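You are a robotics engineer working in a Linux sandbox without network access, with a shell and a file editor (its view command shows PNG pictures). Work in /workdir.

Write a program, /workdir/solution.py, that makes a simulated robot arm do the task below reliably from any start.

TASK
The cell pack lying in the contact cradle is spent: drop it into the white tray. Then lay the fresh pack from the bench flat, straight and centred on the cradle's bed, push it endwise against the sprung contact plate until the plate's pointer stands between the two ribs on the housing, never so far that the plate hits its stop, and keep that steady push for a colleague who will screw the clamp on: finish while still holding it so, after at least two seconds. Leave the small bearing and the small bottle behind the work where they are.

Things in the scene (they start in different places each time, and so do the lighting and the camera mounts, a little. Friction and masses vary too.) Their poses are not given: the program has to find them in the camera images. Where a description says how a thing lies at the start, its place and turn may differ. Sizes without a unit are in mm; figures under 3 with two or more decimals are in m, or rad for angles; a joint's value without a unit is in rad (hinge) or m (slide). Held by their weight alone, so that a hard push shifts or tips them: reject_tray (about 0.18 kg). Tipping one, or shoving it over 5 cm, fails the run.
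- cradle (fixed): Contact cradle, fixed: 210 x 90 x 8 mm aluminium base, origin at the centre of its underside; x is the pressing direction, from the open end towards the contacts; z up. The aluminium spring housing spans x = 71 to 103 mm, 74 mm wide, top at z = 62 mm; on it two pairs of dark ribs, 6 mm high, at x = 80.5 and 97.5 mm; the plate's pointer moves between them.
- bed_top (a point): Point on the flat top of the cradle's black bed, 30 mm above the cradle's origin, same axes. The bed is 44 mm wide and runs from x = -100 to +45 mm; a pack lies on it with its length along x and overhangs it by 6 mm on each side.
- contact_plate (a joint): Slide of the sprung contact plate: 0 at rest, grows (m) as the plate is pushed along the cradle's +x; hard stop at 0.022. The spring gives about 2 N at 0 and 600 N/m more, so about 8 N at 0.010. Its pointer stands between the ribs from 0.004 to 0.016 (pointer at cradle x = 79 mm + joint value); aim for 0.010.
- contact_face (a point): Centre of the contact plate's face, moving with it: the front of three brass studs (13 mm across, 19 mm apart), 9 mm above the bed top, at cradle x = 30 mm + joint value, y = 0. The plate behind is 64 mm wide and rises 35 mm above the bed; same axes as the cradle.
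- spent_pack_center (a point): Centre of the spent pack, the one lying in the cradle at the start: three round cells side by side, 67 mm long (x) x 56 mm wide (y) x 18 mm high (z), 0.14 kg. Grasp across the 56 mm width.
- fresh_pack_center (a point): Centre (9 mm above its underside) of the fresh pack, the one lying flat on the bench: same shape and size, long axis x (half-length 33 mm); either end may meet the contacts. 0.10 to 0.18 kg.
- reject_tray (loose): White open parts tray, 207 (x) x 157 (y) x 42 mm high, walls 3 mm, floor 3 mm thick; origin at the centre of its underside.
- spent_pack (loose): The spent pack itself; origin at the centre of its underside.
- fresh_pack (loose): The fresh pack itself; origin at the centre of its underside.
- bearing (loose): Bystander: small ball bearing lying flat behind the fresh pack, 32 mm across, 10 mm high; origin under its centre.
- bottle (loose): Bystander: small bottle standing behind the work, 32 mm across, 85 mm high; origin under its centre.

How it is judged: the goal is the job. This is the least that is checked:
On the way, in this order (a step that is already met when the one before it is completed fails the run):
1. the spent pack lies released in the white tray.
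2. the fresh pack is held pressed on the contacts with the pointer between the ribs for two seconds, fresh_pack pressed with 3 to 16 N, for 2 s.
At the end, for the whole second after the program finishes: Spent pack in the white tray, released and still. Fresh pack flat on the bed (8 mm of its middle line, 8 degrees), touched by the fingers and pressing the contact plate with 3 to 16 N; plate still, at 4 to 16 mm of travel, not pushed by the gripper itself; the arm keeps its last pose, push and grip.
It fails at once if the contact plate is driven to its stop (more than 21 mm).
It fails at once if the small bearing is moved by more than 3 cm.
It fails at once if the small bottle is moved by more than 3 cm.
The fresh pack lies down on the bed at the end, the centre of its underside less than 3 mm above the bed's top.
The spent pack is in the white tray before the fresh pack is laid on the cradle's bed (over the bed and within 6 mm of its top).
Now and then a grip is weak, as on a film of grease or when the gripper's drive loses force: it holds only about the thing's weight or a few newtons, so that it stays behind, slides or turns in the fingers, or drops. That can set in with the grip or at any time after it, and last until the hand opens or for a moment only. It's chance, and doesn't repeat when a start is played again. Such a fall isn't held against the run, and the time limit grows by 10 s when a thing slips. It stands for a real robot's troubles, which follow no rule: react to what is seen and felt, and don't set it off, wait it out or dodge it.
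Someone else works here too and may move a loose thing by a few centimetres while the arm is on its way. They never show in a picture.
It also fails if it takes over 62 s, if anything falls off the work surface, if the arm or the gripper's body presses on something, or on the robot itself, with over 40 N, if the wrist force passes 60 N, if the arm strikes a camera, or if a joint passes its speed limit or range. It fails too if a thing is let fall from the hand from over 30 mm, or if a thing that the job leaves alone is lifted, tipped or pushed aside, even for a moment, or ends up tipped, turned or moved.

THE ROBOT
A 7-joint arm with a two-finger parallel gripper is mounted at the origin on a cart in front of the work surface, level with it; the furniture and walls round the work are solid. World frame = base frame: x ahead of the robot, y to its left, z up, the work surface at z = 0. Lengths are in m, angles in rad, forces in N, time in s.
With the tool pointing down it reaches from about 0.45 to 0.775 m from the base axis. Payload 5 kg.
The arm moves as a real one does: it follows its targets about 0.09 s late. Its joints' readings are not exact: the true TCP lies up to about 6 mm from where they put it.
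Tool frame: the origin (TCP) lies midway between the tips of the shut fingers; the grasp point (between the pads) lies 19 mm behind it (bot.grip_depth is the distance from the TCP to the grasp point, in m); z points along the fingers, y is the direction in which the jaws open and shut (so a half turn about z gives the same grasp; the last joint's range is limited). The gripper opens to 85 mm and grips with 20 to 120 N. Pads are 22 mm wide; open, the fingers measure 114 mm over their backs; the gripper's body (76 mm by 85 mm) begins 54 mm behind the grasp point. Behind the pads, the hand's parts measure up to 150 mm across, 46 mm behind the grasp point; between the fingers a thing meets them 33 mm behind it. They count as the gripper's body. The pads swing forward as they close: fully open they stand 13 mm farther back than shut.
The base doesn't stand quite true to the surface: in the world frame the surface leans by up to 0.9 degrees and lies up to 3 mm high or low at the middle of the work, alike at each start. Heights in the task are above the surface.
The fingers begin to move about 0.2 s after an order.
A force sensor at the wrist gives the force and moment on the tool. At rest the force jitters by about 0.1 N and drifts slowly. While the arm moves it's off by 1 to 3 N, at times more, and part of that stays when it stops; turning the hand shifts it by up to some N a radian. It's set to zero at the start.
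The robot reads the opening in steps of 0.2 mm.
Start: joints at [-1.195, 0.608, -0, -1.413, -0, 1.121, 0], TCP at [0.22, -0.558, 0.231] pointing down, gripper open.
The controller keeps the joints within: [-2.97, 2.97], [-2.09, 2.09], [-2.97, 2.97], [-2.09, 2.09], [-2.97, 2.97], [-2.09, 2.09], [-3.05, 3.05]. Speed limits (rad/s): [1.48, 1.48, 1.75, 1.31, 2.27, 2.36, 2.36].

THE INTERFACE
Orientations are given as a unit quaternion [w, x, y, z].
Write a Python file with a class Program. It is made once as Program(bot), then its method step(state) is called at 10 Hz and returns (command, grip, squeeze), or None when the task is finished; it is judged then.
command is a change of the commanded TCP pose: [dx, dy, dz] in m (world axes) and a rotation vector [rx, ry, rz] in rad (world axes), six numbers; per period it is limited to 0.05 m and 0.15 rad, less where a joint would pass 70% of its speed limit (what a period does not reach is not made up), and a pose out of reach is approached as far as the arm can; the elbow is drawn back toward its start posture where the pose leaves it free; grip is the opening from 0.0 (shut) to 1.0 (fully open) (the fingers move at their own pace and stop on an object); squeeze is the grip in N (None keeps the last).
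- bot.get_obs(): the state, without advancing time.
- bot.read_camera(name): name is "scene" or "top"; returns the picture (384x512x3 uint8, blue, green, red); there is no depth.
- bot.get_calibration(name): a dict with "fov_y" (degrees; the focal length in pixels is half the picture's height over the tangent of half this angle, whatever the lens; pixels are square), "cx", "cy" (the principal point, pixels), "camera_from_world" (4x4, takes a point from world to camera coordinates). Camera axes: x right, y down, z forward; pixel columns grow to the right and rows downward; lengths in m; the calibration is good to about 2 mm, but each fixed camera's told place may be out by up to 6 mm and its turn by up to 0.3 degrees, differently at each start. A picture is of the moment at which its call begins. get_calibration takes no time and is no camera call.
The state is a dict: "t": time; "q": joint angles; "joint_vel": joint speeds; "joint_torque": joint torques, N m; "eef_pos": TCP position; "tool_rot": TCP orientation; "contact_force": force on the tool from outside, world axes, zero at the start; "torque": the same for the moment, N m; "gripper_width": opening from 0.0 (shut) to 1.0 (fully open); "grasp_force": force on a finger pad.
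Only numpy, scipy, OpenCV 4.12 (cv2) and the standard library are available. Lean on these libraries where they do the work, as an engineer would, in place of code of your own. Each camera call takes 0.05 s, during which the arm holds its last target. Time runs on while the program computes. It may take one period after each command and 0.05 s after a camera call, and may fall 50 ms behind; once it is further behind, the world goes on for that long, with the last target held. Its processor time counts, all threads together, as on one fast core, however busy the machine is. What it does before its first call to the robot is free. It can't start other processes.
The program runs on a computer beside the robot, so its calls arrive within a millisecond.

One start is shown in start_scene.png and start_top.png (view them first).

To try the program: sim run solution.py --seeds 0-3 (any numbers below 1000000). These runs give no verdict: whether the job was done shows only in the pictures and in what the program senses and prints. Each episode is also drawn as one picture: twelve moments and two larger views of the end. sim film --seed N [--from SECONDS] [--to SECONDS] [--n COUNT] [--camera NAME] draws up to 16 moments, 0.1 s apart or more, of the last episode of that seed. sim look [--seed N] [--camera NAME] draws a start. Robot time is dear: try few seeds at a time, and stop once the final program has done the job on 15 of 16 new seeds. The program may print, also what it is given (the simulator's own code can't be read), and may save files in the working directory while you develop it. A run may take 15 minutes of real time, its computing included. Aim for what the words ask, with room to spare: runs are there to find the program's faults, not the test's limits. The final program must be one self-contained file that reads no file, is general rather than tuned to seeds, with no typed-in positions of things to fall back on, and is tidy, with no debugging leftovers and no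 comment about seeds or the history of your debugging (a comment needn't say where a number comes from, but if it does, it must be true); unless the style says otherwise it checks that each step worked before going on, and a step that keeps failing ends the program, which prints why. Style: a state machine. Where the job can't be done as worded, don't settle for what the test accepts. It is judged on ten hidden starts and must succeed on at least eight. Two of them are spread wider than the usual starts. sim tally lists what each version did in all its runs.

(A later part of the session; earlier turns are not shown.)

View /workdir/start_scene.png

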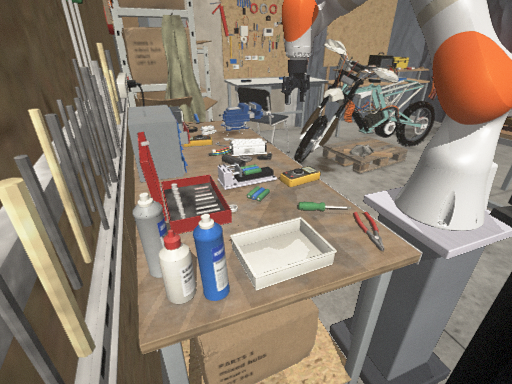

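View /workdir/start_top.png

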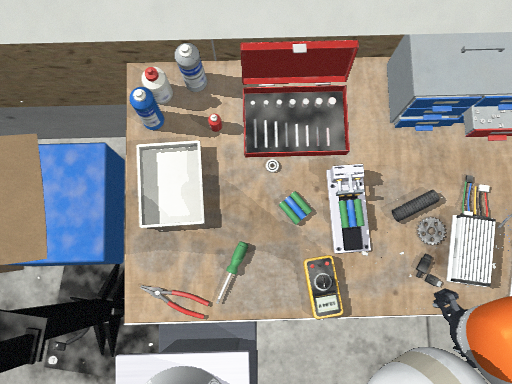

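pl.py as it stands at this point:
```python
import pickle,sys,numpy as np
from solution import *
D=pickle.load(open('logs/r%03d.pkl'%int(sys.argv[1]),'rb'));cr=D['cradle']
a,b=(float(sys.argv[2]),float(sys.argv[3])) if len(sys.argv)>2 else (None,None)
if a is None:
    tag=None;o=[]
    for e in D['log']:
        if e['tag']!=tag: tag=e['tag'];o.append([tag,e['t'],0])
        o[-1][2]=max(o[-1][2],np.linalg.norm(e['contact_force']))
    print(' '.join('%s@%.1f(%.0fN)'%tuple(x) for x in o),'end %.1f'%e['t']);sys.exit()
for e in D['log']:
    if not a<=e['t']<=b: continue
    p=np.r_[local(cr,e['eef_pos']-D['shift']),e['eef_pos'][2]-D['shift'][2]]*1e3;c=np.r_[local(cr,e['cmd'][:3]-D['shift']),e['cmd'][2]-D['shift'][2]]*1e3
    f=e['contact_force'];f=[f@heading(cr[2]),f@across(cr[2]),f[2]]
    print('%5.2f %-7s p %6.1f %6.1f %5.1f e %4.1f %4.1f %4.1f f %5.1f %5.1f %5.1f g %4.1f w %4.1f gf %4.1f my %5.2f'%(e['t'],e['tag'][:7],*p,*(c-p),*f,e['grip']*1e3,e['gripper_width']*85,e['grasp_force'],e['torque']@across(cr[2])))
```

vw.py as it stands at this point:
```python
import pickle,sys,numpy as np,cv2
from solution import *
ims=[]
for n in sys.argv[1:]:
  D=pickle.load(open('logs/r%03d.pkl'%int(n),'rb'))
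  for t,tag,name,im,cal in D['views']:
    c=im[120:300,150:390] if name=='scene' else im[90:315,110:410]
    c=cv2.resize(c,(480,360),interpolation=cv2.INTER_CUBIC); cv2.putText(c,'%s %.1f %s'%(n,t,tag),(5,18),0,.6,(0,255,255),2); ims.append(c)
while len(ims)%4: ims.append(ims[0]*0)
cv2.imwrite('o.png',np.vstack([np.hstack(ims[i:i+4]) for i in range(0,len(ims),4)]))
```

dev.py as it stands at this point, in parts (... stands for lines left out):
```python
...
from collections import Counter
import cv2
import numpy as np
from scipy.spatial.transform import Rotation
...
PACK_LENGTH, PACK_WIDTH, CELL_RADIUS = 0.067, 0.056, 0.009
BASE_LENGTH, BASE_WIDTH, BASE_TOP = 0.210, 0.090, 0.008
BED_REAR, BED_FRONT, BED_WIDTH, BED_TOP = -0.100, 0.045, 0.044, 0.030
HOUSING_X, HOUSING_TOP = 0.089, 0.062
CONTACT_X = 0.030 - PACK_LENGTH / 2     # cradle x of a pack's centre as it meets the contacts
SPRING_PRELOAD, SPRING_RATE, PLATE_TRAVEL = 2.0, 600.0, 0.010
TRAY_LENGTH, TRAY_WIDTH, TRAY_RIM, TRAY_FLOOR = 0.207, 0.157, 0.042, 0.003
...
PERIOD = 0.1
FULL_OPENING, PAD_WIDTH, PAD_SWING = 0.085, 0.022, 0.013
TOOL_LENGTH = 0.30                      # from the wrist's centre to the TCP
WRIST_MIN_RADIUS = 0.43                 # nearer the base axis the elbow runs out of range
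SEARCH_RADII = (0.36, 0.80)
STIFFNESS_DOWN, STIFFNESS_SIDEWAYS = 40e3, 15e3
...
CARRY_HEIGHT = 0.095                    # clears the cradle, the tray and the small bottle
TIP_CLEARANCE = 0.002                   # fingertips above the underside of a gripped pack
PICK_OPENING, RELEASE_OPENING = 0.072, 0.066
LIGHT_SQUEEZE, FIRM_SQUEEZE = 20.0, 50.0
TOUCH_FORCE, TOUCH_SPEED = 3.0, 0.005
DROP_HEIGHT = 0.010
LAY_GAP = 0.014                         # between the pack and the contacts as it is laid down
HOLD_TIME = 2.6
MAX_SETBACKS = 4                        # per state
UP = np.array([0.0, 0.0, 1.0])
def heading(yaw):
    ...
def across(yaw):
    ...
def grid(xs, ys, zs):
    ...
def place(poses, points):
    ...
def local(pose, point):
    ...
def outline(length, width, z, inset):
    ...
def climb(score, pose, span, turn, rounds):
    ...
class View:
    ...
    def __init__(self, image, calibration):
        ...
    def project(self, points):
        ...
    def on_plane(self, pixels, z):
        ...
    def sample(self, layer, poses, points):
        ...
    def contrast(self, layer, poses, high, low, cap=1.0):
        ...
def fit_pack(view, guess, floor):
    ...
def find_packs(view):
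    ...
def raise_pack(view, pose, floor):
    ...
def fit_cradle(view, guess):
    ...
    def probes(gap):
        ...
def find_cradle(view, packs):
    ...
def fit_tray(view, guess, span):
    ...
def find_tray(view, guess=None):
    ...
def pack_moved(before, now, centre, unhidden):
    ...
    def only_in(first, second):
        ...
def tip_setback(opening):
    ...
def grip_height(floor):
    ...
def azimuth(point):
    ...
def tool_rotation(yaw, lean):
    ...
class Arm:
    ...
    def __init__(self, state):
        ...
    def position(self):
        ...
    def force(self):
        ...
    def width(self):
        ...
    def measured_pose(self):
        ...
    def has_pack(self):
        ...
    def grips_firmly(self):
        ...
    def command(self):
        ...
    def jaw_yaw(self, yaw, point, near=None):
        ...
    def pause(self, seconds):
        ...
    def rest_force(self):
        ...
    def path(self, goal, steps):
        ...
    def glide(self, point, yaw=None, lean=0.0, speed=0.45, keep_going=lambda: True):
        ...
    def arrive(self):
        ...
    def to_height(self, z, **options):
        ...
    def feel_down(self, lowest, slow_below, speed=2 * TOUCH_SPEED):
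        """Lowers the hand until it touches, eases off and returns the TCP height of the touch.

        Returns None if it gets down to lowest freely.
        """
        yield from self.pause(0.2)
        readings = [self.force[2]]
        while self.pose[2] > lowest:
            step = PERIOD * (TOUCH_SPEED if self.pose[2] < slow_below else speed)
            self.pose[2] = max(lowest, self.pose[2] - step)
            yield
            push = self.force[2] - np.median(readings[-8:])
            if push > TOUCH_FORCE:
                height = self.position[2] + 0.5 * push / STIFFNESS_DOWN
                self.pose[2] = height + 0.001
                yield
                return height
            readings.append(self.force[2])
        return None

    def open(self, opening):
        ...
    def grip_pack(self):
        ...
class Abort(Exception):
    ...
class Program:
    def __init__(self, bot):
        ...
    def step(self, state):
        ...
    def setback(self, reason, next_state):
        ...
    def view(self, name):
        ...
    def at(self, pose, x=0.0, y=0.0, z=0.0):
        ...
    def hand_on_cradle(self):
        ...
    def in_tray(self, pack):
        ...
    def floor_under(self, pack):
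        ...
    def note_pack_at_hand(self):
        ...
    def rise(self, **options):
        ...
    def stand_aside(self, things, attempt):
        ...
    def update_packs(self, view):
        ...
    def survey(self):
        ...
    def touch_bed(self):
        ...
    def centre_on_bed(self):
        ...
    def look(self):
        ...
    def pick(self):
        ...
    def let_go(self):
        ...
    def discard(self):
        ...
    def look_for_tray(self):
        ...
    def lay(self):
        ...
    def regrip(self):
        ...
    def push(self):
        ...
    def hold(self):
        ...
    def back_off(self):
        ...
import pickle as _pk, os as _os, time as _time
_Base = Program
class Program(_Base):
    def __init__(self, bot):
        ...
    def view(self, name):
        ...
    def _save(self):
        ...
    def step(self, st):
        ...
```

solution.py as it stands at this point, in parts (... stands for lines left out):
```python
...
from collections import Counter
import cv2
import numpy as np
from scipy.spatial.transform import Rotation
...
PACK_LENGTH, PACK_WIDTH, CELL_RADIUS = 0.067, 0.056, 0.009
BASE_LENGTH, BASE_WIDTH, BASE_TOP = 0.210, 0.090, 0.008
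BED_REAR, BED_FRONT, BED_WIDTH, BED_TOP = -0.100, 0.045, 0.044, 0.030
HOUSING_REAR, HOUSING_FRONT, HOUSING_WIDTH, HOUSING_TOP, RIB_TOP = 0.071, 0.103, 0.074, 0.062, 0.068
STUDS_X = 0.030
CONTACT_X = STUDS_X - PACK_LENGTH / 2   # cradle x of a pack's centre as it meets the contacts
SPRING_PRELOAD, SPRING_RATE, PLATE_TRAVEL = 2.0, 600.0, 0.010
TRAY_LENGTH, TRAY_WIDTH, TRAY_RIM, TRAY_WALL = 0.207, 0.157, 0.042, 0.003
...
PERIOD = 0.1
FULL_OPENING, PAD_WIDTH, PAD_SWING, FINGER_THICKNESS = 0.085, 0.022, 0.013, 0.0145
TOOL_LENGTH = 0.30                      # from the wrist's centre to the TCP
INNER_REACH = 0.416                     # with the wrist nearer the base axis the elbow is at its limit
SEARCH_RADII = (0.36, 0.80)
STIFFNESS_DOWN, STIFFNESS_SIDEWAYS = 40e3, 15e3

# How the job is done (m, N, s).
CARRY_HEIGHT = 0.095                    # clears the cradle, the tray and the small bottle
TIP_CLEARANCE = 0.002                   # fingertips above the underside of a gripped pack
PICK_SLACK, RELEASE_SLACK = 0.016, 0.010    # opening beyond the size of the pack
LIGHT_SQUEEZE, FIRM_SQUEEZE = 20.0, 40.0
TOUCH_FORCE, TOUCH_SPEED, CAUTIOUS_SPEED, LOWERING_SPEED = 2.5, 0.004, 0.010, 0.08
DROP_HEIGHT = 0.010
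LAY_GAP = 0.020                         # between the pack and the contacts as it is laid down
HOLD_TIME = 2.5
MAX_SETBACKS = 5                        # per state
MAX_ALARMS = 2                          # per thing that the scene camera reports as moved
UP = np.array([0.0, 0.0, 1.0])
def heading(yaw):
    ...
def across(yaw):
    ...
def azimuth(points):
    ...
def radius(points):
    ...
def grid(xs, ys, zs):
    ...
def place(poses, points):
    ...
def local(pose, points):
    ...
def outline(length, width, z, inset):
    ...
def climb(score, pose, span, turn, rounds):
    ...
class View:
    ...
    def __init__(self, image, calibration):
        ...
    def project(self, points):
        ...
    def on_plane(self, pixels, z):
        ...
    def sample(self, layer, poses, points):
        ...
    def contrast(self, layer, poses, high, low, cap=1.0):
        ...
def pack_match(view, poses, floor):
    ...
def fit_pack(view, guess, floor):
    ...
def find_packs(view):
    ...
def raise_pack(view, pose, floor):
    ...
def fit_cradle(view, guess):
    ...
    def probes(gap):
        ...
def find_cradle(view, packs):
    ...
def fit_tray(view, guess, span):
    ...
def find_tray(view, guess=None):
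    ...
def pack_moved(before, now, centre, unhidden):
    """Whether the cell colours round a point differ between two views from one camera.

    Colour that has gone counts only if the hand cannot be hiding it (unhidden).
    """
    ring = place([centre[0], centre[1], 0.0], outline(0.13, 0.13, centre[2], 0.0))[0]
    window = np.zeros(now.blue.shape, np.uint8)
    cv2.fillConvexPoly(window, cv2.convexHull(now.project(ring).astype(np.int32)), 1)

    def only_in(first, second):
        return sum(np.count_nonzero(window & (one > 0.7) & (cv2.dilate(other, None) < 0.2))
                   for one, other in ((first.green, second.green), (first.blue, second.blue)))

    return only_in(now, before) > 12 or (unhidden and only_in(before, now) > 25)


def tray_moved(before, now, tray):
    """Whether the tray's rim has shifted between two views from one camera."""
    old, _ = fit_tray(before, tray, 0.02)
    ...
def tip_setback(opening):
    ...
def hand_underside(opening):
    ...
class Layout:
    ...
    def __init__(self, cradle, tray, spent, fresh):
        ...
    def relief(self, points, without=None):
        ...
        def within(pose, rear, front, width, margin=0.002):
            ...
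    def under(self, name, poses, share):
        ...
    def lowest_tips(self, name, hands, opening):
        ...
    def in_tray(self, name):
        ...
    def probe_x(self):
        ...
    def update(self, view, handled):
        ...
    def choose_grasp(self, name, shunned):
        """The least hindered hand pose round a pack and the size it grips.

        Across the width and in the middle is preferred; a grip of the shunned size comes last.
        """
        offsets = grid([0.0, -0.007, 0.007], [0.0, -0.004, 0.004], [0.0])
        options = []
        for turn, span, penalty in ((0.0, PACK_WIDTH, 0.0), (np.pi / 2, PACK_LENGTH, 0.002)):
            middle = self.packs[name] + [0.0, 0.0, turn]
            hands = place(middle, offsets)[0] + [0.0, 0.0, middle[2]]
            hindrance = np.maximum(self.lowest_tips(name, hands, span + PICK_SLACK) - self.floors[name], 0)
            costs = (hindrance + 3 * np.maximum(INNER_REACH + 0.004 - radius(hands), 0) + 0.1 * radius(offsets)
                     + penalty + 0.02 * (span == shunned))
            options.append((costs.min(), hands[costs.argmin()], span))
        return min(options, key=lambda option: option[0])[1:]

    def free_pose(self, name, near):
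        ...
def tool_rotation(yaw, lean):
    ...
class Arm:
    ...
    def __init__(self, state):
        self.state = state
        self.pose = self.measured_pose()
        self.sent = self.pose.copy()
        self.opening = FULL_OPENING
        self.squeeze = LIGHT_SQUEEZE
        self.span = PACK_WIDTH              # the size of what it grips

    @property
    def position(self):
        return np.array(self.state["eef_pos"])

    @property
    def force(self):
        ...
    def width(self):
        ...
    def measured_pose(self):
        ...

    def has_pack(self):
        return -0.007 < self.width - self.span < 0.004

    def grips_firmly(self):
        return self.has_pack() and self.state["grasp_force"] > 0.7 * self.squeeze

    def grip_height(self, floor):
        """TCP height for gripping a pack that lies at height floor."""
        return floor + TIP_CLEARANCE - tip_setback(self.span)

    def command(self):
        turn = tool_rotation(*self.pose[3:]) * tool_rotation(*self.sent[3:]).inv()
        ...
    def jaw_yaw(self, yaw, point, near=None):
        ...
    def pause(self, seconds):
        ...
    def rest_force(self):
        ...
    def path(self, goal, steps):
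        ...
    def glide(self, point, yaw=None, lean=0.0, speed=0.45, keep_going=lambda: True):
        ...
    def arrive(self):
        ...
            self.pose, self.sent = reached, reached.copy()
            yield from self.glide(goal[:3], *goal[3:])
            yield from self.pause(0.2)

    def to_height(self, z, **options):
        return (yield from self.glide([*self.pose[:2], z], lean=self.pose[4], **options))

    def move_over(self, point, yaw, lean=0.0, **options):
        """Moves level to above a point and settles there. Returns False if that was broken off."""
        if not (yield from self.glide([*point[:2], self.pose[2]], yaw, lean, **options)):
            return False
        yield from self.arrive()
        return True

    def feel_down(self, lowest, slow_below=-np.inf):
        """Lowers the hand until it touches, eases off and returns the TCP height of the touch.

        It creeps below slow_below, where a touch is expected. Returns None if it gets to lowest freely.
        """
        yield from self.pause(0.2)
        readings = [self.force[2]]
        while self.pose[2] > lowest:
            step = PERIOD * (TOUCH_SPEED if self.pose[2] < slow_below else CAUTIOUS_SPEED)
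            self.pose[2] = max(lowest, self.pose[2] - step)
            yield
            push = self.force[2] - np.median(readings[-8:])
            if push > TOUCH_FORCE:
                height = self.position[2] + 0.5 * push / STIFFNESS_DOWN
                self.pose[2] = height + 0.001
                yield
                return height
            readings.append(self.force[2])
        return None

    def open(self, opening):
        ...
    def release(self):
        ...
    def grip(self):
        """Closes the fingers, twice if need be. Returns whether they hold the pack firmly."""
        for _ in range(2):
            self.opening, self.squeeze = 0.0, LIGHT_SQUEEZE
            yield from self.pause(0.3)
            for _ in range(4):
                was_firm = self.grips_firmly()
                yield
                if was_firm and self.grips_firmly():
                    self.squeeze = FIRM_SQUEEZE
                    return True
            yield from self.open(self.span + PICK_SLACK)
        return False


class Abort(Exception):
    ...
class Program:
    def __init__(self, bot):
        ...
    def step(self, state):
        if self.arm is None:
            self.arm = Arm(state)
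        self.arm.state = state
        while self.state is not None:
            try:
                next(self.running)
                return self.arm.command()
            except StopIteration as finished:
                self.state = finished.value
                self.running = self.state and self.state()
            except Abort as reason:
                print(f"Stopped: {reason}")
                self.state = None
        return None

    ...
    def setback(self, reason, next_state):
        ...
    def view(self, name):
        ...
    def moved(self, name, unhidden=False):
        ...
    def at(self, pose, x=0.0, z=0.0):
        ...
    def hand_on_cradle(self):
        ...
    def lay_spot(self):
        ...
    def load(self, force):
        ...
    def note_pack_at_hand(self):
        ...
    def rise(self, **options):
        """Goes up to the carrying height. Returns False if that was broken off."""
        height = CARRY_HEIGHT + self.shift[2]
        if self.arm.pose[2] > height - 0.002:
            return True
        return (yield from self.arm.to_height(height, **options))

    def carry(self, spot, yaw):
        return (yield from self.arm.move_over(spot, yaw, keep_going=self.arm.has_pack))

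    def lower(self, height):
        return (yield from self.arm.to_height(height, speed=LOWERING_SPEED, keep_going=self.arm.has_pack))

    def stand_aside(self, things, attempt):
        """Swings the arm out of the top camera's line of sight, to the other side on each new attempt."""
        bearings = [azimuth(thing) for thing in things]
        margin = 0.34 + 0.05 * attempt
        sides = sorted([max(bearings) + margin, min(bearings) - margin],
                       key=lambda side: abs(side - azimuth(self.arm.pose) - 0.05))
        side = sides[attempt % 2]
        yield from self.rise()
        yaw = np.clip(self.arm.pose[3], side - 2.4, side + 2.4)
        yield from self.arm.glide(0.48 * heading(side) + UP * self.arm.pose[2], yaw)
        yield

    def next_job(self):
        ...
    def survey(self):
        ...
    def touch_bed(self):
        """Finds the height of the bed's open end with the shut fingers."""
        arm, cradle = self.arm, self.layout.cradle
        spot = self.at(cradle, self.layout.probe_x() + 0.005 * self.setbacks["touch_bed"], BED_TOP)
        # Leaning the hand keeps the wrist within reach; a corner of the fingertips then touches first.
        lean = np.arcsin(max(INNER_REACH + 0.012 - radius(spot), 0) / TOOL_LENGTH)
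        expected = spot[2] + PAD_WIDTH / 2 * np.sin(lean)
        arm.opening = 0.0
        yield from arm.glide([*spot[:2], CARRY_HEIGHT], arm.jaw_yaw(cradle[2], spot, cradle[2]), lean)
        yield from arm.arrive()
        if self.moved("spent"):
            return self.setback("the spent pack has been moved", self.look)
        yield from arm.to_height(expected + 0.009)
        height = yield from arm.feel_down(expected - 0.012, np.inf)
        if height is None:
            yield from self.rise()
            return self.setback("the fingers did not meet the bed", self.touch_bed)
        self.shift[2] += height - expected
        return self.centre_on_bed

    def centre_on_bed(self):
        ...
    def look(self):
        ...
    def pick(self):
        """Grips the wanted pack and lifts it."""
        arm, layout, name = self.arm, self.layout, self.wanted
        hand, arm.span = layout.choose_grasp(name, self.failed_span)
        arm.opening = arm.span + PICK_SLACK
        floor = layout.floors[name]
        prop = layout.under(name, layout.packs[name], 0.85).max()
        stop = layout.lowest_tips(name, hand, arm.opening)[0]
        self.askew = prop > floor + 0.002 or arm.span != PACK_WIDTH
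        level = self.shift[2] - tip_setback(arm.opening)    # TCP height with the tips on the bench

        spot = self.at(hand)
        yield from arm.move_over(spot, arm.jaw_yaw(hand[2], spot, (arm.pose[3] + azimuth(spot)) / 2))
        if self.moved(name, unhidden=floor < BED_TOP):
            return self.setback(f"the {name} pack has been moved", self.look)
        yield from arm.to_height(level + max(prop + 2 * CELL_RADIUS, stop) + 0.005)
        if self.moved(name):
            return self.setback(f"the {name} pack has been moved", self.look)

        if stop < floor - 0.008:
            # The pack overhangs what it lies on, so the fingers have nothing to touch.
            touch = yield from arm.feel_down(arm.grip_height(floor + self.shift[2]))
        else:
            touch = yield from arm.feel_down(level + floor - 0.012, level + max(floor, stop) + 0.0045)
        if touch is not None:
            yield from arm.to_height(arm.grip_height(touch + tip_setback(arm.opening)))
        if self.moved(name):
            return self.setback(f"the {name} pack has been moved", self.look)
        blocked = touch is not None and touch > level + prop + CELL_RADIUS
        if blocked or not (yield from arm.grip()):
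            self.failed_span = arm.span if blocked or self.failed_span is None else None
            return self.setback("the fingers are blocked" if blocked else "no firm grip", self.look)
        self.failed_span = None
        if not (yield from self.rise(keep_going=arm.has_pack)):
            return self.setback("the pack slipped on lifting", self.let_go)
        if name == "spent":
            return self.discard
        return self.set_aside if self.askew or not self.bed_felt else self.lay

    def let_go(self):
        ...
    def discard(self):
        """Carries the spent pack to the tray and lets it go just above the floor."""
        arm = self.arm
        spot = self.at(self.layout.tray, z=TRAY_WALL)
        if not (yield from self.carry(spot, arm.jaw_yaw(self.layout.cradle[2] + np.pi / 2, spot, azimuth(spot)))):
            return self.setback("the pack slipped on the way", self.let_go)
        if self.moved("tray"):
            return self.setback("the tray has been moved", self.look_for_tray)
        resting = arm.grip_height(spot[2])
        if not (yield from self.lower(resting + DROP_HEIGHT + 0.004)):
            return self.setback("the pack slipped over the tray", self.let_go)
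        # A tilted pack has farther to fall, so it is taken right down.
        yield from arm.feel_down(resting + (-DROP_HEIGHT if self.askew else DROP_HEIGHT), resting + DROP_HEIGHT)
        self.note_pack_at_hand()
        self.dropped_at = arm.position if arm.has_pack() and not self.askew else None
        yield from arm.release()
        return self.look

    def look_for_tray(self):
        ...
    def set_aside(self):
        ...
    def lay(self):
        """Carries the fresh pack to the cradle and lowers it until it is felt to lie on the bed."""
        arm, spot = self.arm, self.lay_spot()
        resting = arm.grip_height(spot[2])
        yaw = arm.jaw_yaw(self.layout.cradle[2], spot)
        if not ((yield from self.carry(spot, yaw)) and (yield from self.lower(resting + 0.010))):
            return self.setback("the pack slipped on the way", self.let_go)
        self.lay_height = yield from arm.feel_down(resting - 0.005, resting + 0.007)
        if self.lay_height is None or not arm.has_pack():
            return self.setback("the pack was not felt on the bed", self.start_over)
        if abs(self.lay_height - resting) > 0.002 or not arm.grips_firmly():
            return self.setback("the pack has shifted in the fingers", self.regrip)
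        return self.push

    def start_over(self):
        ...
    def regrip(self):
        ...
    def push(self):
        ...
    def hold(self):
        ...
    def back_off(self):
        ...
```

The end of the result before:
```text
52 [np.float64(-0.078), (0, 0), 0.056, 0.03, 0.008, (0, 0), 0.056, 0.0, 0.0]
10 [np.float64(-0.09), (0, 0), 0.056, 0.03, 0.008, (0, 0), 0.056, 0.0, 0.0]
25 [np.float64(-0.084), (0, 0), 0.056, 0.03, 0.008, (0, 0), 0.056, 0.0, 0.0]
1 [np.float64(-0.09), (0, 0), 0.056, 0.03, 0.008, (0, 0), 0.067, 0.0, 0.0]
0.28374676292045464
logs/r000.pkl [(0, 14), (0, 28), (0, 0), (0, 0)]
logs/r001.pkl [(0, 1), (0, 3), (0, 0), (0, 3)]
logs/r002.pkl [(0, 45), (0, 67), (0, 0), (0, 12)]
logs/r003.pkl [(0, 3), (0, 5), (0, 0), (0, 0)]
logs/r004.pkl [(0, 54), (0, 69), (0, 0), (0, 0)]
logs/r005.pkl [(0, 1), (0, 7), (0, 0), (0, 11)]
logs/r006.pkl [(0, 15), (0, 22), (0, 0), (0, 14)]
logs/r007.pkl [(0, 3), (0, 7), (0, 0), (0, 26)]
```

```bash
cd /workdir; cat solution.py wrap.py measure.py > devm.py; cat solution.py wrap.py > dev.py; for s in 110 121 143 145; do sim run devm.py --seeds $s | grep -v -e drawn -e "1 run"; done; for i in 8 9 10 11; do python3 pl.py $i; done
```

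```text
seed 110: ran (43.08 s, 0.43 s of it while the program computed)
  peaks (forces smoothed over 0.04 s; joint_speed as a share of its limit): {'wrist_N': 26.97, 'joint_speed': 0.64}
  printed:
    /workdir/logs/r008.pkl
    Pushing with 7.5 N at 9.3 mm past the first contact.
    Done: the fresh pack is held on the contacts.
    held until 39.2
    MEASURE lateral 0.8 yaw -0.2  pack-hand x 3.9  nose gap 5.1 => travel 8.9
    shift [14.   1.   1.1] cradle [ 0.362 -0.348  0.   ]
seed 121: ran (66.79 s, 0.74 s of it while the program computed)
  peaks (forces smoothed over 0.04 s; joint_speed as a share of its limit): {'wrist_N': 21.39, 'joint_speed': 0.57}; upsets: ['reject_tray was moved 15 mm at 22.7 s']
  printed:
    /workdir/logs/r009.pkl
    16.1 s, pick: the pack slipped on lifting
    23.9 s, discard: the tray has been moved
    41.6 s, set_aside: the fresh pack needs a better grip
    45.0 s, pick: the fresh pack has been moved
    Pushing with 8.6 N at 10.1 mm past the first contact.
    Done: the fresh pack is held on the contacts.
    held until 62.9
    MEASURE lateral -0.5 yaw 0.8  pack-hand x 1.8  nose gap 3.2 => travel 10.8
    shift [ 5.2  4.3 -3.4] cradle [0.452 0.004 0.022]
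seed 143: ran (43.45 s, 0.4 s of it while the program computed)
  peaks (forces smoothed over 0.04 s; joint_speed as a share of its limit): {'wrist_N': 20.83, 'joint_speed': 0.49}
  printed:
    /workdir/logs/r010.pkl
    Pushing with 8.7 N at 9.2 mm past the first contact.
    Done: the fresh pack is held on the contacts.
    held until 39.4
    MEASURE lateral 0.4 yaw 0.6  pack-hand x 1.6  nose gap 3.5 => travel 10.5
    shift [ 0.2 -3.3 -1.5] cradle [ 0.56  -0.037  6.185]
seed 145: ran (43.36 s, 0.41 s of it while the program computed)
  peaks (forces smoothed over 0.04 s; joint_speed as a share of its limit): {'wrist_N': 28.17, 'joint_speed': 0.59}
  printed:
    /workdir/logs/r011.pkl
    Pushing with 7.9 N at 10.0 mm past the first contact.
    Done: the fresh pack is held on the contacts.
    held until 39.5
    MEASURE lateral 0.4 yaw 0.5  pack-hand x 2.4  nose gap 4.6 => travel 9.4
    shift [ 4.1 -4.5 -2.6] cradle [ 0.441 -0.05   0.098]
survey@0.0(0N) touch_bed@0.5(27N) centre_on_bed@5.0(22N) pick@10.1(8N) discard@14.0(3N) look@19.0(3N) pick@20.5(12N) lay@27.8(9N) push@33.3(8N) hold@36.6(9N) measure@39.3(7N) end 41.6
survey@0.0(0N) touch_bed@0.5(7N) centre_on_bed@7.3(13N) pick@12.2(9N) let_go@16.2(3N) look@16.7(4N) pick@17.8(11N) discard@21.9(2N) look_for_tray@24.1(3N) discard@25.2(2N) look@28.8(2N) pick@30.6(10N) set_aside@36.3(9N) look@41.7(3N) pick@43.1(1N) look@45.1(3N) pick@46.0(11N) lay@51.5(15N) push@56.8(10N) hold@60.5(10N) measure@63.0(7N) end 65.3
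survey@0.0(0N) touch_bed@0.5(3N) centre_on_bed@6.3(13N) pick@11.1(8N) discard@15.1(20N) look@19.5(2N) pick@21.5(18N) lay@27.4(10N) push@33.3(10N) hold@37.0(10N) measure@39.6(7N) end 42.0
survey@0.0(0N) touch_bed@0.6(3N) centre_on_bed@6.9(18N) pick@11.9(10N) discard@16.1(3N) look@20.5(3N) pick@22.3(10N) lay@28.2(5N) push@33.5(9N) hold@37.0(9N) measure@39.6(7N) end 41.9
```

```bash
cd /workdir; python3 pl.py 10 15 19.6 | awk 'NR%2==0 || NR>30'; echo; python3 pl.py 9 15.0 16.8; python3 vw.py 9
```

View /workdir/o.png

```text
15.15 discard p  -26.7   -4.2  95.0 e -0.4 -7.1  0.0 f  -0.2   1.1  -0.9 g  0.0 w 53.5 gf 42.3 my -0.01
15.35 discard p  -28.1  -31.6  94.9 e -0.8 -15.0  0.1 f  -0.9   0.6  -2.1 g  0.0 w 53.5 gf 42.3 my -0.00
15.55 discard p  -30.2  -76.8  94.9 e -1.2 -20.4  0.1 f   0.5   1.2  -1.0 g  0.0 w 53.5 gf 42.3 my -0.00
15.75 discard p  -32.8 -133.0  94.9 e -1.4 -23.1  0.1 f   0.5   0.7  -1.5 g  0.0 w 53.5 gf 42.3 my  0.00
15.95 discard p  -35.8 -193.6  94.9 e -1.4 -23.2  0.1 f   0.2  -1.1  -1.9 g  0.0 w 53.5 gf 42.3 my -0.00
16.15 discard p  -38.7 -251.7  94.9 e -1.2 -20.7  0.1 f  -0.6  -0.8  -0.9 g  0.0 w 53.5 gf 42.7 my  0.01
16.35 discard p  -41.1 -300.6  95.0 e -0.9 -15.6  0.0 f   0.2  -1.4  -1.6 g  0.0 w 52.6 gf 43.9 my -0.01
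16.55 discard p  -42.9 -333.4  94.9 e -0.3 -7.9  0.1 f  -0.3  -1.1  -1.5 g  0.0 w 52.6 gf 43.9 my  0.01
16.75 discard p  -43.5 -344.5  94.9 e  0.1 -0.3  0.1 f  -0.2  -1.2  -1.0 g  0.0 w 52.6 gf 43.9 my  0.00
17.00 discard p  -43.4 -344.8  94.6 e  0.0 -0.0 -0.6 f  -0.1  -0.3  -1.2 g  0.0 w 52.6 gf 43.9 my  0.00
17.20 discard p  -43.4 -344.8  90.0 e -0.0  0.0 -3.2 f   0.1  -0.4  -0.4 g  0.0 w 52.6 gf 43.9 my  0.01
17.40 discard p  -43.4 -344.8  79.4 e  0.0  0.0 -5.0 f   0.3   0.3  -1.7 g  0.0 w 52.6 gf 43.9 my -0.01
17.60 discard p  -43.4 -344.8  65.2 e  0.0  0.0 -5.9 f  -0.8  -0.4  -1.5 g  0.0 w 52.6 gf 43.9 my  0.01
17.80 discard p  -43.4 -344.8  49.6 e  0.0 -0.0 -5.9 f   0.2  -0.4  -1.6 g  0.0 w 52.6 gf 43.9 my -0.00
18.00 discard p  -43.5 -344.8  34.7 e  0.1 -0.0 -5.1 f   0.4  -0.7  -1.2 g  0.0 w 52.6 gf 43.9 my -0.00
18.10 discard p  -43.5 -344.8  28.3 e  0.1 -0.0 -4.4 f   0.4  -0.4  -1.2 g  0.0 w 52.6 gf 43.9 my -0.00
18.20 discard p  -43.5 -344.8  23.0 e  0.1 -0.0 -3.4 f   0.2  -0.3  -1.0 g  0.0 w 52.6 gf 43.9 my  0.02
18.30 discard p  -43.5 -344.7  19.0 e  0.1 -0.1 -2.2 f  -0.1  -0.5  -1.5 g  0.0 w 52.6 gf 43.9 my -0.02
18.40 discard p  -43.5 -344.7  16.6 e  0.1 -0.1 -0.9 f  -0.6  -0.5  -1.6 g  0.0 w 52.6 gf 43.9 my  0.00
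18.50 discard p  -43.5 -344.7  15.7 e  0.1 -0.1 -0.0 f  -0.2  -0.5  -1.4 g  0.0 w 52.6 gf 43.9 my  0.01
18.60 discard p  -43.4 -344.8  15.7 e  0.1 -0.0  0.1 f  -0.2  -0.3  -1.0 g  0.0 w 52.6 gf 43.9 my  0.02
18.70 discard p  -43.4 -344.8  15.4 e  0.0 -0.0 -0.6 f  -0.3  -0.5  -1.2 g  0.0 w 52.6 gf 43.9 my  0.00
18.80 discard p  -43.4 -344.8  14.4 e  0.0 -0.0 -0.7 f  -0.2  -0.7  -0.6 g  0.0 w 52.6 gf 43.9 my  0.01
18.90 discard p  -43.4 -344.8  13.4 e  0.0 -0.0 -0.7 f  -0.3  -0.2  -0.9 g  0.0 w 52.6 gf 43.9 my -0.01
19.00 discard p  -43.4 -344.8  12.7 e  0.0  0.0 -0.9 f  -5.7   2.7  18.9 g  0.0 w 52.6 gf 46.4 my  0.81
19.10 discard p  -43.4 -344.8  12.9 e -0.0  0.0  1.0 f  -1.3   0.5   3.7 g  0.0 w 52.6 gf 44.4 my  0.17
19.20 discard p  -43.4 -344.8  13.7 e  0.0  0.0  0.2 f  -0.5  -0.4  -0.5 g 66.0 w 52.6 gf 43.9 my  0.02
19.30 discard p  -43.4 -344.8  13.9 e  0.0 -0.0  0.0 f  -0.4  -0.2  -0.9 g 66.0 w 52.6 gf 43.9 my  0.02
19.40 discard p  -43.4 -344.8  13.9 e  0.0  0.0  0.0 f  -0.6  -0.1   0.5 g 66.0 w 65.1 gf  0.0 my  0.01
19.50 look    p  -43.6 -344.7  16.5 e  0.2 -0.1  5.8 f  -0.5  -0.0  -1.1 g 66.0 w 65.9 gf  0.0 my  0.00
19.60 look    p  -43.6 -344.6  27.9 e  0.2 -0.2 14.6 f  -0.7  -0.1  -1.3 g 66.0 w 65.9 gf  0.0 my  0.02

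15.05 pick    p  -31.5    2.0  31.3 e -0.0  0.0 -0.8 f   0.2  -0.7  -0.1 g 72.0 w 72.0 gf  0.0 my -0.01
15.15 pick    p  -31.5    2.0  30.3 e -0.0 -0.0 -0.8 f   0.4  -0.4   0.2 g 72.0 w 72.0 gf  0.0 my -0.01
15.25 pick    p  -31.5    2.0  29.3 e  0.0  0.0 -0.6 f   0.1  -0.3  -0.0 g 72.0 w 72.0 gf  0.0 my  0.02
15.40 pick    p  -31.6    2.0  28.7 e  0.0  0.0 -0.0 f  -0.2  -0.3   0.2 g  0.0 w 72.0 gf  0.0 my  0.00
15.50 pick    p  -31.5    2.0  28.7 e  0.0 -0.0 -0.0 f   0.2  -0.3   0.2 g  0.0 w 72.0 gf  0.0 my  0.01
15.60 pick    p  -31.5    2.0  28.7 e  0.0 -0.0 -0.0 f  -0.2  -0.4   0.2 g  0.0 w 59.2 gf  0.0 my -0.01
15.70 pick    p  -31.5    2.1  28.8 e -0.0 -0.0 -0.1 f  -1.8   0.5   9.2 g  0.0 w 54.3 gf 19.3 my  0.38
15.80 pick    p  -31.5    2.1  28.8 e -0.0 -0.0 -0.1 f  -2.0   0.3   9.1 g  0.0 w 54.3 gf 19.3 my  0.38
15.90 pick    p  -31.7    2.0  32.0 e  0.2 -0.0  7.0 f  -0.0  -0.1  -3.0 g  0.0 w 53.7 gf 37.5 my  0.00
16.00 pick    p  -31.8    2.0  45.4 e  0.2  0.0 16.4 f   0.2  -0.9  -3.0 g  0.0 w 54.3 gf 17.3 my -0.01
16.10 pick    p  -31.4    2.0  67.1 e -0.1  0.0 17.5 f  -0.6   0.5  -0.2 g  0.0 w 44.9 gf  0.0 my  0.01
16.20 let_go  p  -31.0    2.0  82.7 e -0.5  0.0  2.0 f   0.3  -0.1   2.7 g  0.0 w 29.4 gf  0.0 my -0.02
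16.30 let_go  p  -31.3    2.0  84.6 e -0.2  0.0  0.0 f  -0.0  -0.6   0.0 g  0.0 w 13.3 gf  0.0 my -0.00
16.40 let_go  p  -31.5    2.0  84.7 e -0.0  0.0 -0.0 f   0.2  -0.4  -0.1 g  0.0 w  0.2 gf  0.0 my  0.00
16.50 let_go  p  -31.5    2.0  84.7 e -0.0  0.0 -0.0 f  -0.1  -0.7  -0.2 g  0.0 w  0.0 gf  0.0 my -0.00
16.60 let_go  p  -31.5    2.0  84.6 e -0.0  0.0 -0.0 f  -0.1  -0.5  -0.2 g  0.0 w  0.0 gf  0.0 my -0.01
16.70 look    p  -31.6    2.0  86.3 e  0.1 -0.0  3.5 f  -0.3  -0.2  -0.6 g  0.0 w  0.0 gf  0.0 my  0.00
16.80 look    p  -31.6    2.0  91.0 e  0.0  0.0  4.0 f  -0.9  -0.6  -0.4 g  0.0 w  0.0 gf  0.0 my -0.00
```

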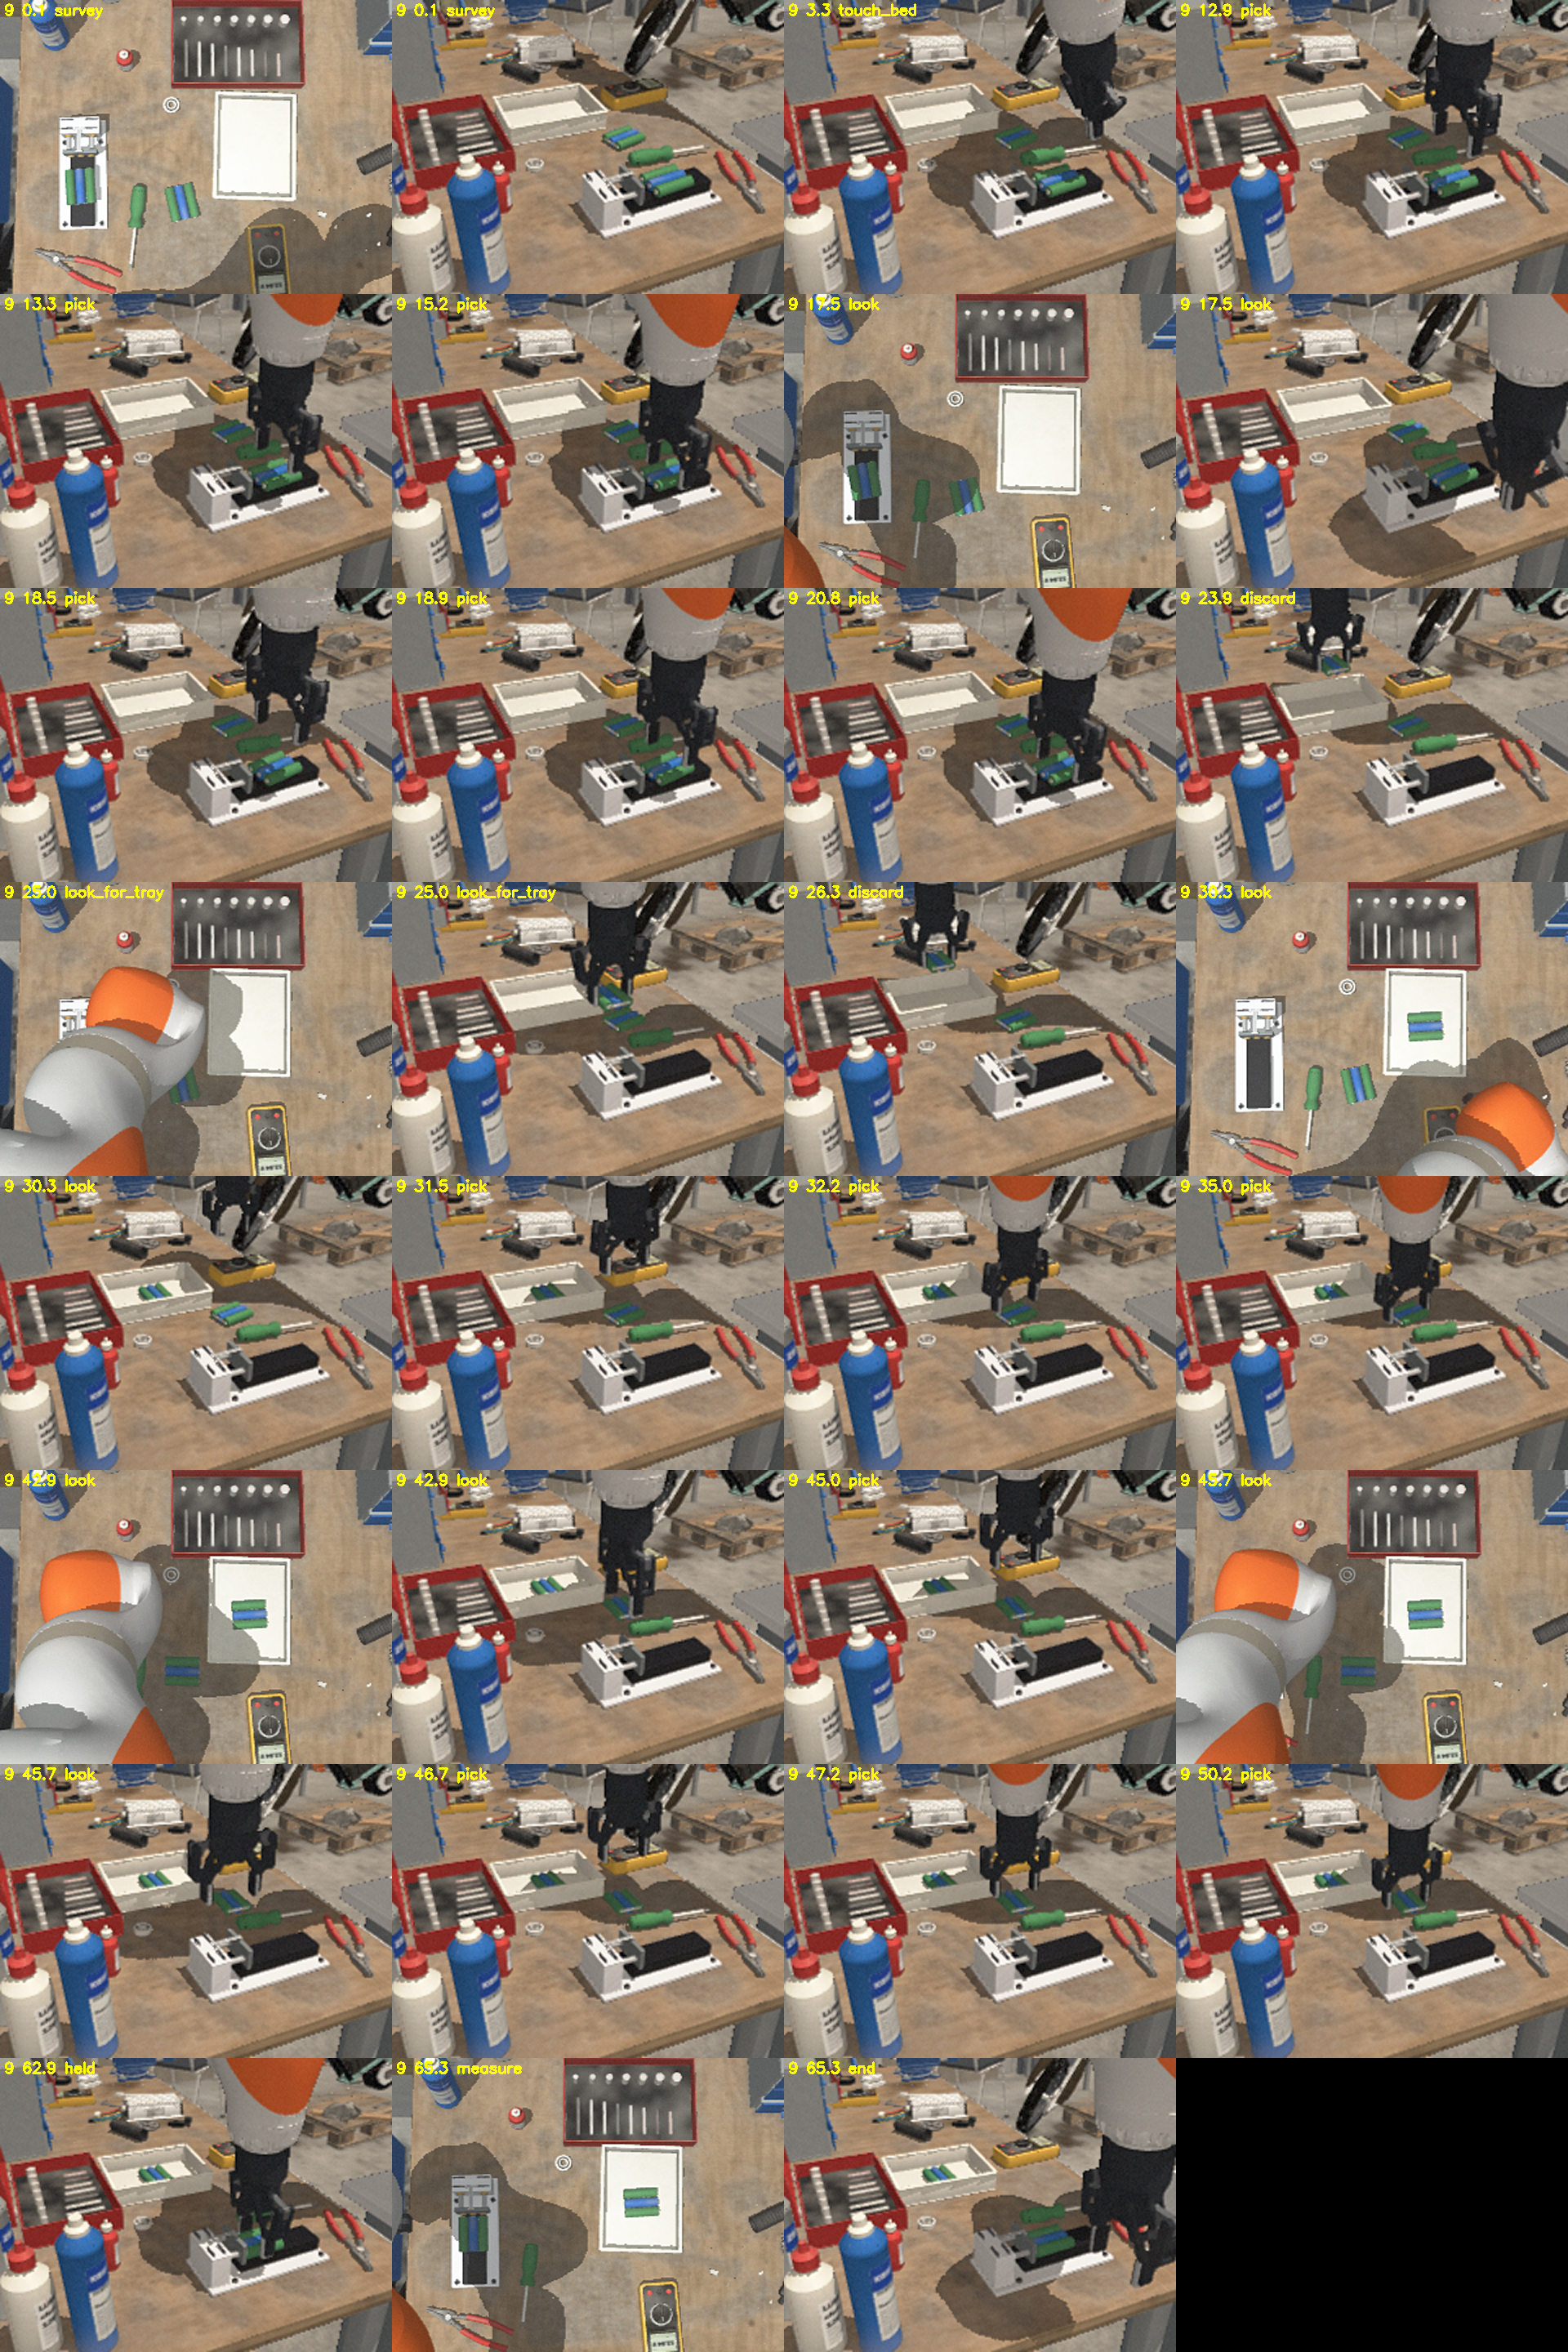

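```bash
cd /workdir; python3 - <<'E'
s=open('solution.py').read()
def rep(a,b):
    global s
    assert s.count(a)==1,a
    s=s.replace(a,b)
rep('''TIP_CLEARANCE = 0.002 ''','''ASIDE_HEIGHT = 0.165                    # above the scene camera's line of sight to the work
TIP_CLEARANCE = 0.002 ''')
rep("yield from self.arm.glide(0.48 * heading(side) + UP * self.arm.pose[2], yaw)","yield from self.arm.glide(0.48 * heading(side) + ASIDE_HEIGHT * UP, yaw)")
rep('''    def move_over(self, point, yaw, lean=0.0, **options):
        """Moves level to above a point and settles there. Returns False if that was broken off."""
        if not (yield from self.glide([*point[:2], self.pose[2]], yaw, lean, **options)):
            return False
        yield from self.arrive()
        return True

''','')
rep('''    def carry(self, spot, yaw):
        return (yield from self.arm.move_over(spot, yaw, keep_going=self.arm.has_pack))

    def lower(self, height):
        return (yield from self.arm.to_height(height, speed=LOWERING_SPEED, keep_going=self.arm.has_pack))
''','''    def move_over(self, spot, yaw, lean=0.0, **options):
        """Goes to the carrying height above a spot. Returns False if that was broken off."""
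        if not (yield from self.arm.glide([*spot[:2], CARRY_HEIGHT + self.shift[2]], yaw, lean, **options)):
            return False
        yield from self.arm.arrive()
        return True

    def carry(self, spot, yaw):
        return (yield from self.move_over(spot, yaw, keep_going=self.arm.has_pack))

    def lower(self, height):
        """Lowers the held pack, less far if it may hang low. Returns False if it is lost or hits something."""
        arm, start = self.arm, self.arm.force[2]
        return (yield from arm.to_height(height + 0.012 * arm.slipped(), speed=LOWERING_SPEED,
                                         keep_going=lambda: arm.has_pack() and arm.force[2] - start < 8))
''')
rep('''        yield from arm.glide([*spot[:2], CARRY_HEIGHT], arm.jaw_yaw(cradle[2], spot, cradle[2]), lean)
        yield from arm.arrive()
''','''        yield from self.move_over(spot, arm.jaw_yaw(cradle[2], spot, azimuth(spot)), lean)
''')
rep("yield from arm.move_over(spot, arm","yield from self.move_over(spot, arm")
rep('''        self.span = PACK_WIDTH              # the size of what it grips
''','''        self.span = PACK_WIDTH              # the size of what it grips
        self.held_widths = []               # the opening's readings since the grip was taken

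    def sense(self, state):
        self.state = state
        if self.squeeze == FIRM_SQUEEZE:
            self.held_widths.append(self.width)
''')
rep("        self.arm.state = state\n","        self.arm.sense(state)\n")
rep('''    def grip_height(self''','''    def slipped(self):
        """Whether the grip has given at any time since the squeeze built up."""
        return len(self.held_widths) > 2 and np.ptp(self.held_widths[2:]) > 0.0005

    def grip_height(self''')
rep('''                    self.squeeze = FIRM_SQUEEZE
''','''                    self.squeeze, self.held_widths = FIRM_SQUEEZE, []
''')
rep("> 0.002 or not arm.grips_firmly():","> 0.002 or arm.slipped() or not arm.grips_firmly():")
rep("def feel_down(self, lowest, slow_below=-np.inf):","def feel_down(self, lowest, slow_below=-np.inf, speed=CAUTIOUS_SPEED):")
rep("else CAUTIOUS_SPEED)","else speed)")
rep('''            touch = yield from arm.feel_down(arm.grip_height(floor + self.shift[2]))
''','''            speed = CAUTIOUS_SPEED * (2 if self.bed_felt and not self.askew else 1)
            touch = yield from arm.feel_down(arm.grip_height(floor + self.shift[2]), speed=speed)
''')
rep("PACK_LENGTH, 0.002))","PACK_LENGTH, 0.005))")
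rep("[0.0, -0.004, 0.004]","[0.0, -0.005, 0.005]")
rep("resting + DROP_HEIGHT + 0.004","resting + DROP_HEIGHT + 0.006")
rep('''        self.dropped_at = arm.position if arm.has_pack() and not self.askew else None''','''        self.dropped_at = None if self.askew or arm.slipped() else arm.position''')
rep("only_in(now, before) > 12","only_in(now, before) > 10")
open('solution.py','w').write(s)
E
cat > inject.py <<'E'

_Logged = Program
class Program(_Logged):
    _n=None
    def step(self, st):
        r=super().step(st)
        if r is None: return r
        if self._n is None and self.layout is not None and (COND)(self): self._n=2; print('INJECT %.1f'%st['t'])
        if self._n:
            self._n-=1; return r[0],0.8,r[2]
        return r
E
inj(){ (cat solution.py wrap.py; sed "s/COND/lambda s: $2/" inject.py) > devi.py; sim run devi.py --seeds $1 | grep -v -e drawn -e "1 run"; }
declare -f inj > inj.sh
inj 8 "s.state.__name__=='discard' and abs(s.hand_on_cradle()[1])>0.001"
inj 9 "s.state.__name__=='lay' and abs(s.hand_on_cradle()[1])<0.06"
inj 10 "s.state.__name__=='discard' and abs(local(s.layout.tray,s.arm.position)[1])<0.19"
for i in 12 13 14; do python3 pl.py $i; done
```

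```text
seed 8: ran (49.13 s, 0.38 s of it while the program computed)
  peaks (forces smoothed over 0.04 s; joint_speed as a share of its limit): {'wrist_N': 24.73, 'joint_speed': 0.56}; upsets: ['reject_tray was moved 16 mm at 22.6 s']
  printed:
    /workdir/logs/r012.pkl
    INJECT 14.8
    15.1 s, discard: the pack slipped on the way
    23.9 s, discard: the tray has been moved
    Pushing with 8.4 N at 9.2 mm past the first contact.
    Done: the fresh pack is held on the contacts.
    shift [ 0.1  0.9 -2.1] cradle [ 0.488 -0.032  0.1  ]
seed 9: stopped at 72.00 s: out of time (72.0 s, 0.68 s of it while the program computed)
  peaks (forces smoothed over 0.04 s; joint_speed as a share of its limit): {'wrist_N': 14.81, 'joint_speed': 0.56}; upsets: ['reject_tray was moved 22 mm at 13.4 s']
  printed:
    /workdir/logs/r013.pkl
    14.5 s, discard: the tray has been moved
    INJECT 28.6
    28.9 s, lay: the pack slipped on the way
    44.3 s, set_aside: the fresh pack needs a better grip
    53.6 s, pick: the pack slipped on lifting
    Pushing with 7.8 N at 9.2 mm past the first contact.
seed 10: ran (38.34 s, 0.34 s of it while the program computed)
  peaks (forces smoothed over 0.04 s; joint_speed as a share of its limit): {'wrist_N': 23.47, 'joint_speed': 0.56}
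  printed:
    /workdir/logs/r014.pkl
    INJECT 15.7
    16.0 s, discard: the pack slipped on the way
    Pushing with 8.7 N at 10.0 mm past the first contact.
    Done: the fresh pack is held on the contacts.
    shift [-0.4 -3.4 -1.9] cradle [ 0.516 -0.016  6.172]
survey@0.0(0N) touch_bed@0.5(9N) centre_on_bed@6.6(24N) pick@11.7(10N) discard@14.9(2N) let_go@15.2(2N) look@15.7(4N) pick@16.7(13N) discard@22.1(3N) look_for_tray@24.1(4N) discard@25.0(9N) look@28.5(3N) pick@30.0(11N) lay@37.3(12N) push@41.5(8N) hold@45.4(8N) end 47.8
survey@0.0(0N) touch_bed@0.5(9N) centre_on_bed@4.5(9N) pick@9.3(6N) discard@12.3(3N) look_for_tray@14.7(4N) discard@15.5(4N) look@19.2(3N) pick@20.6(7N) lay@27.8(3N) let_go@29.0(2N) look@29.5(3N) pick@31.1(7N) set_aside@38.6(14N) look@44.4(4N) pick@46.0(11N) let_go@53.7(2N) look@54.2(3N) pick@55.5(9N) lay@62.3(6N) push@66.6(8N) hold@70.4(10N) end 71.1
survey@0.0(0N) touch_bed@0.6(21N) centre_on_bed@6.7(16N) pick@11.5(7N) discard@14.8(3N) let_go@16.1(4N) look@16.6(2N) pick@18.0(17N) lay@24.8(17N) push@30.9(10N) hold@34.6(10N) end 37.0
```

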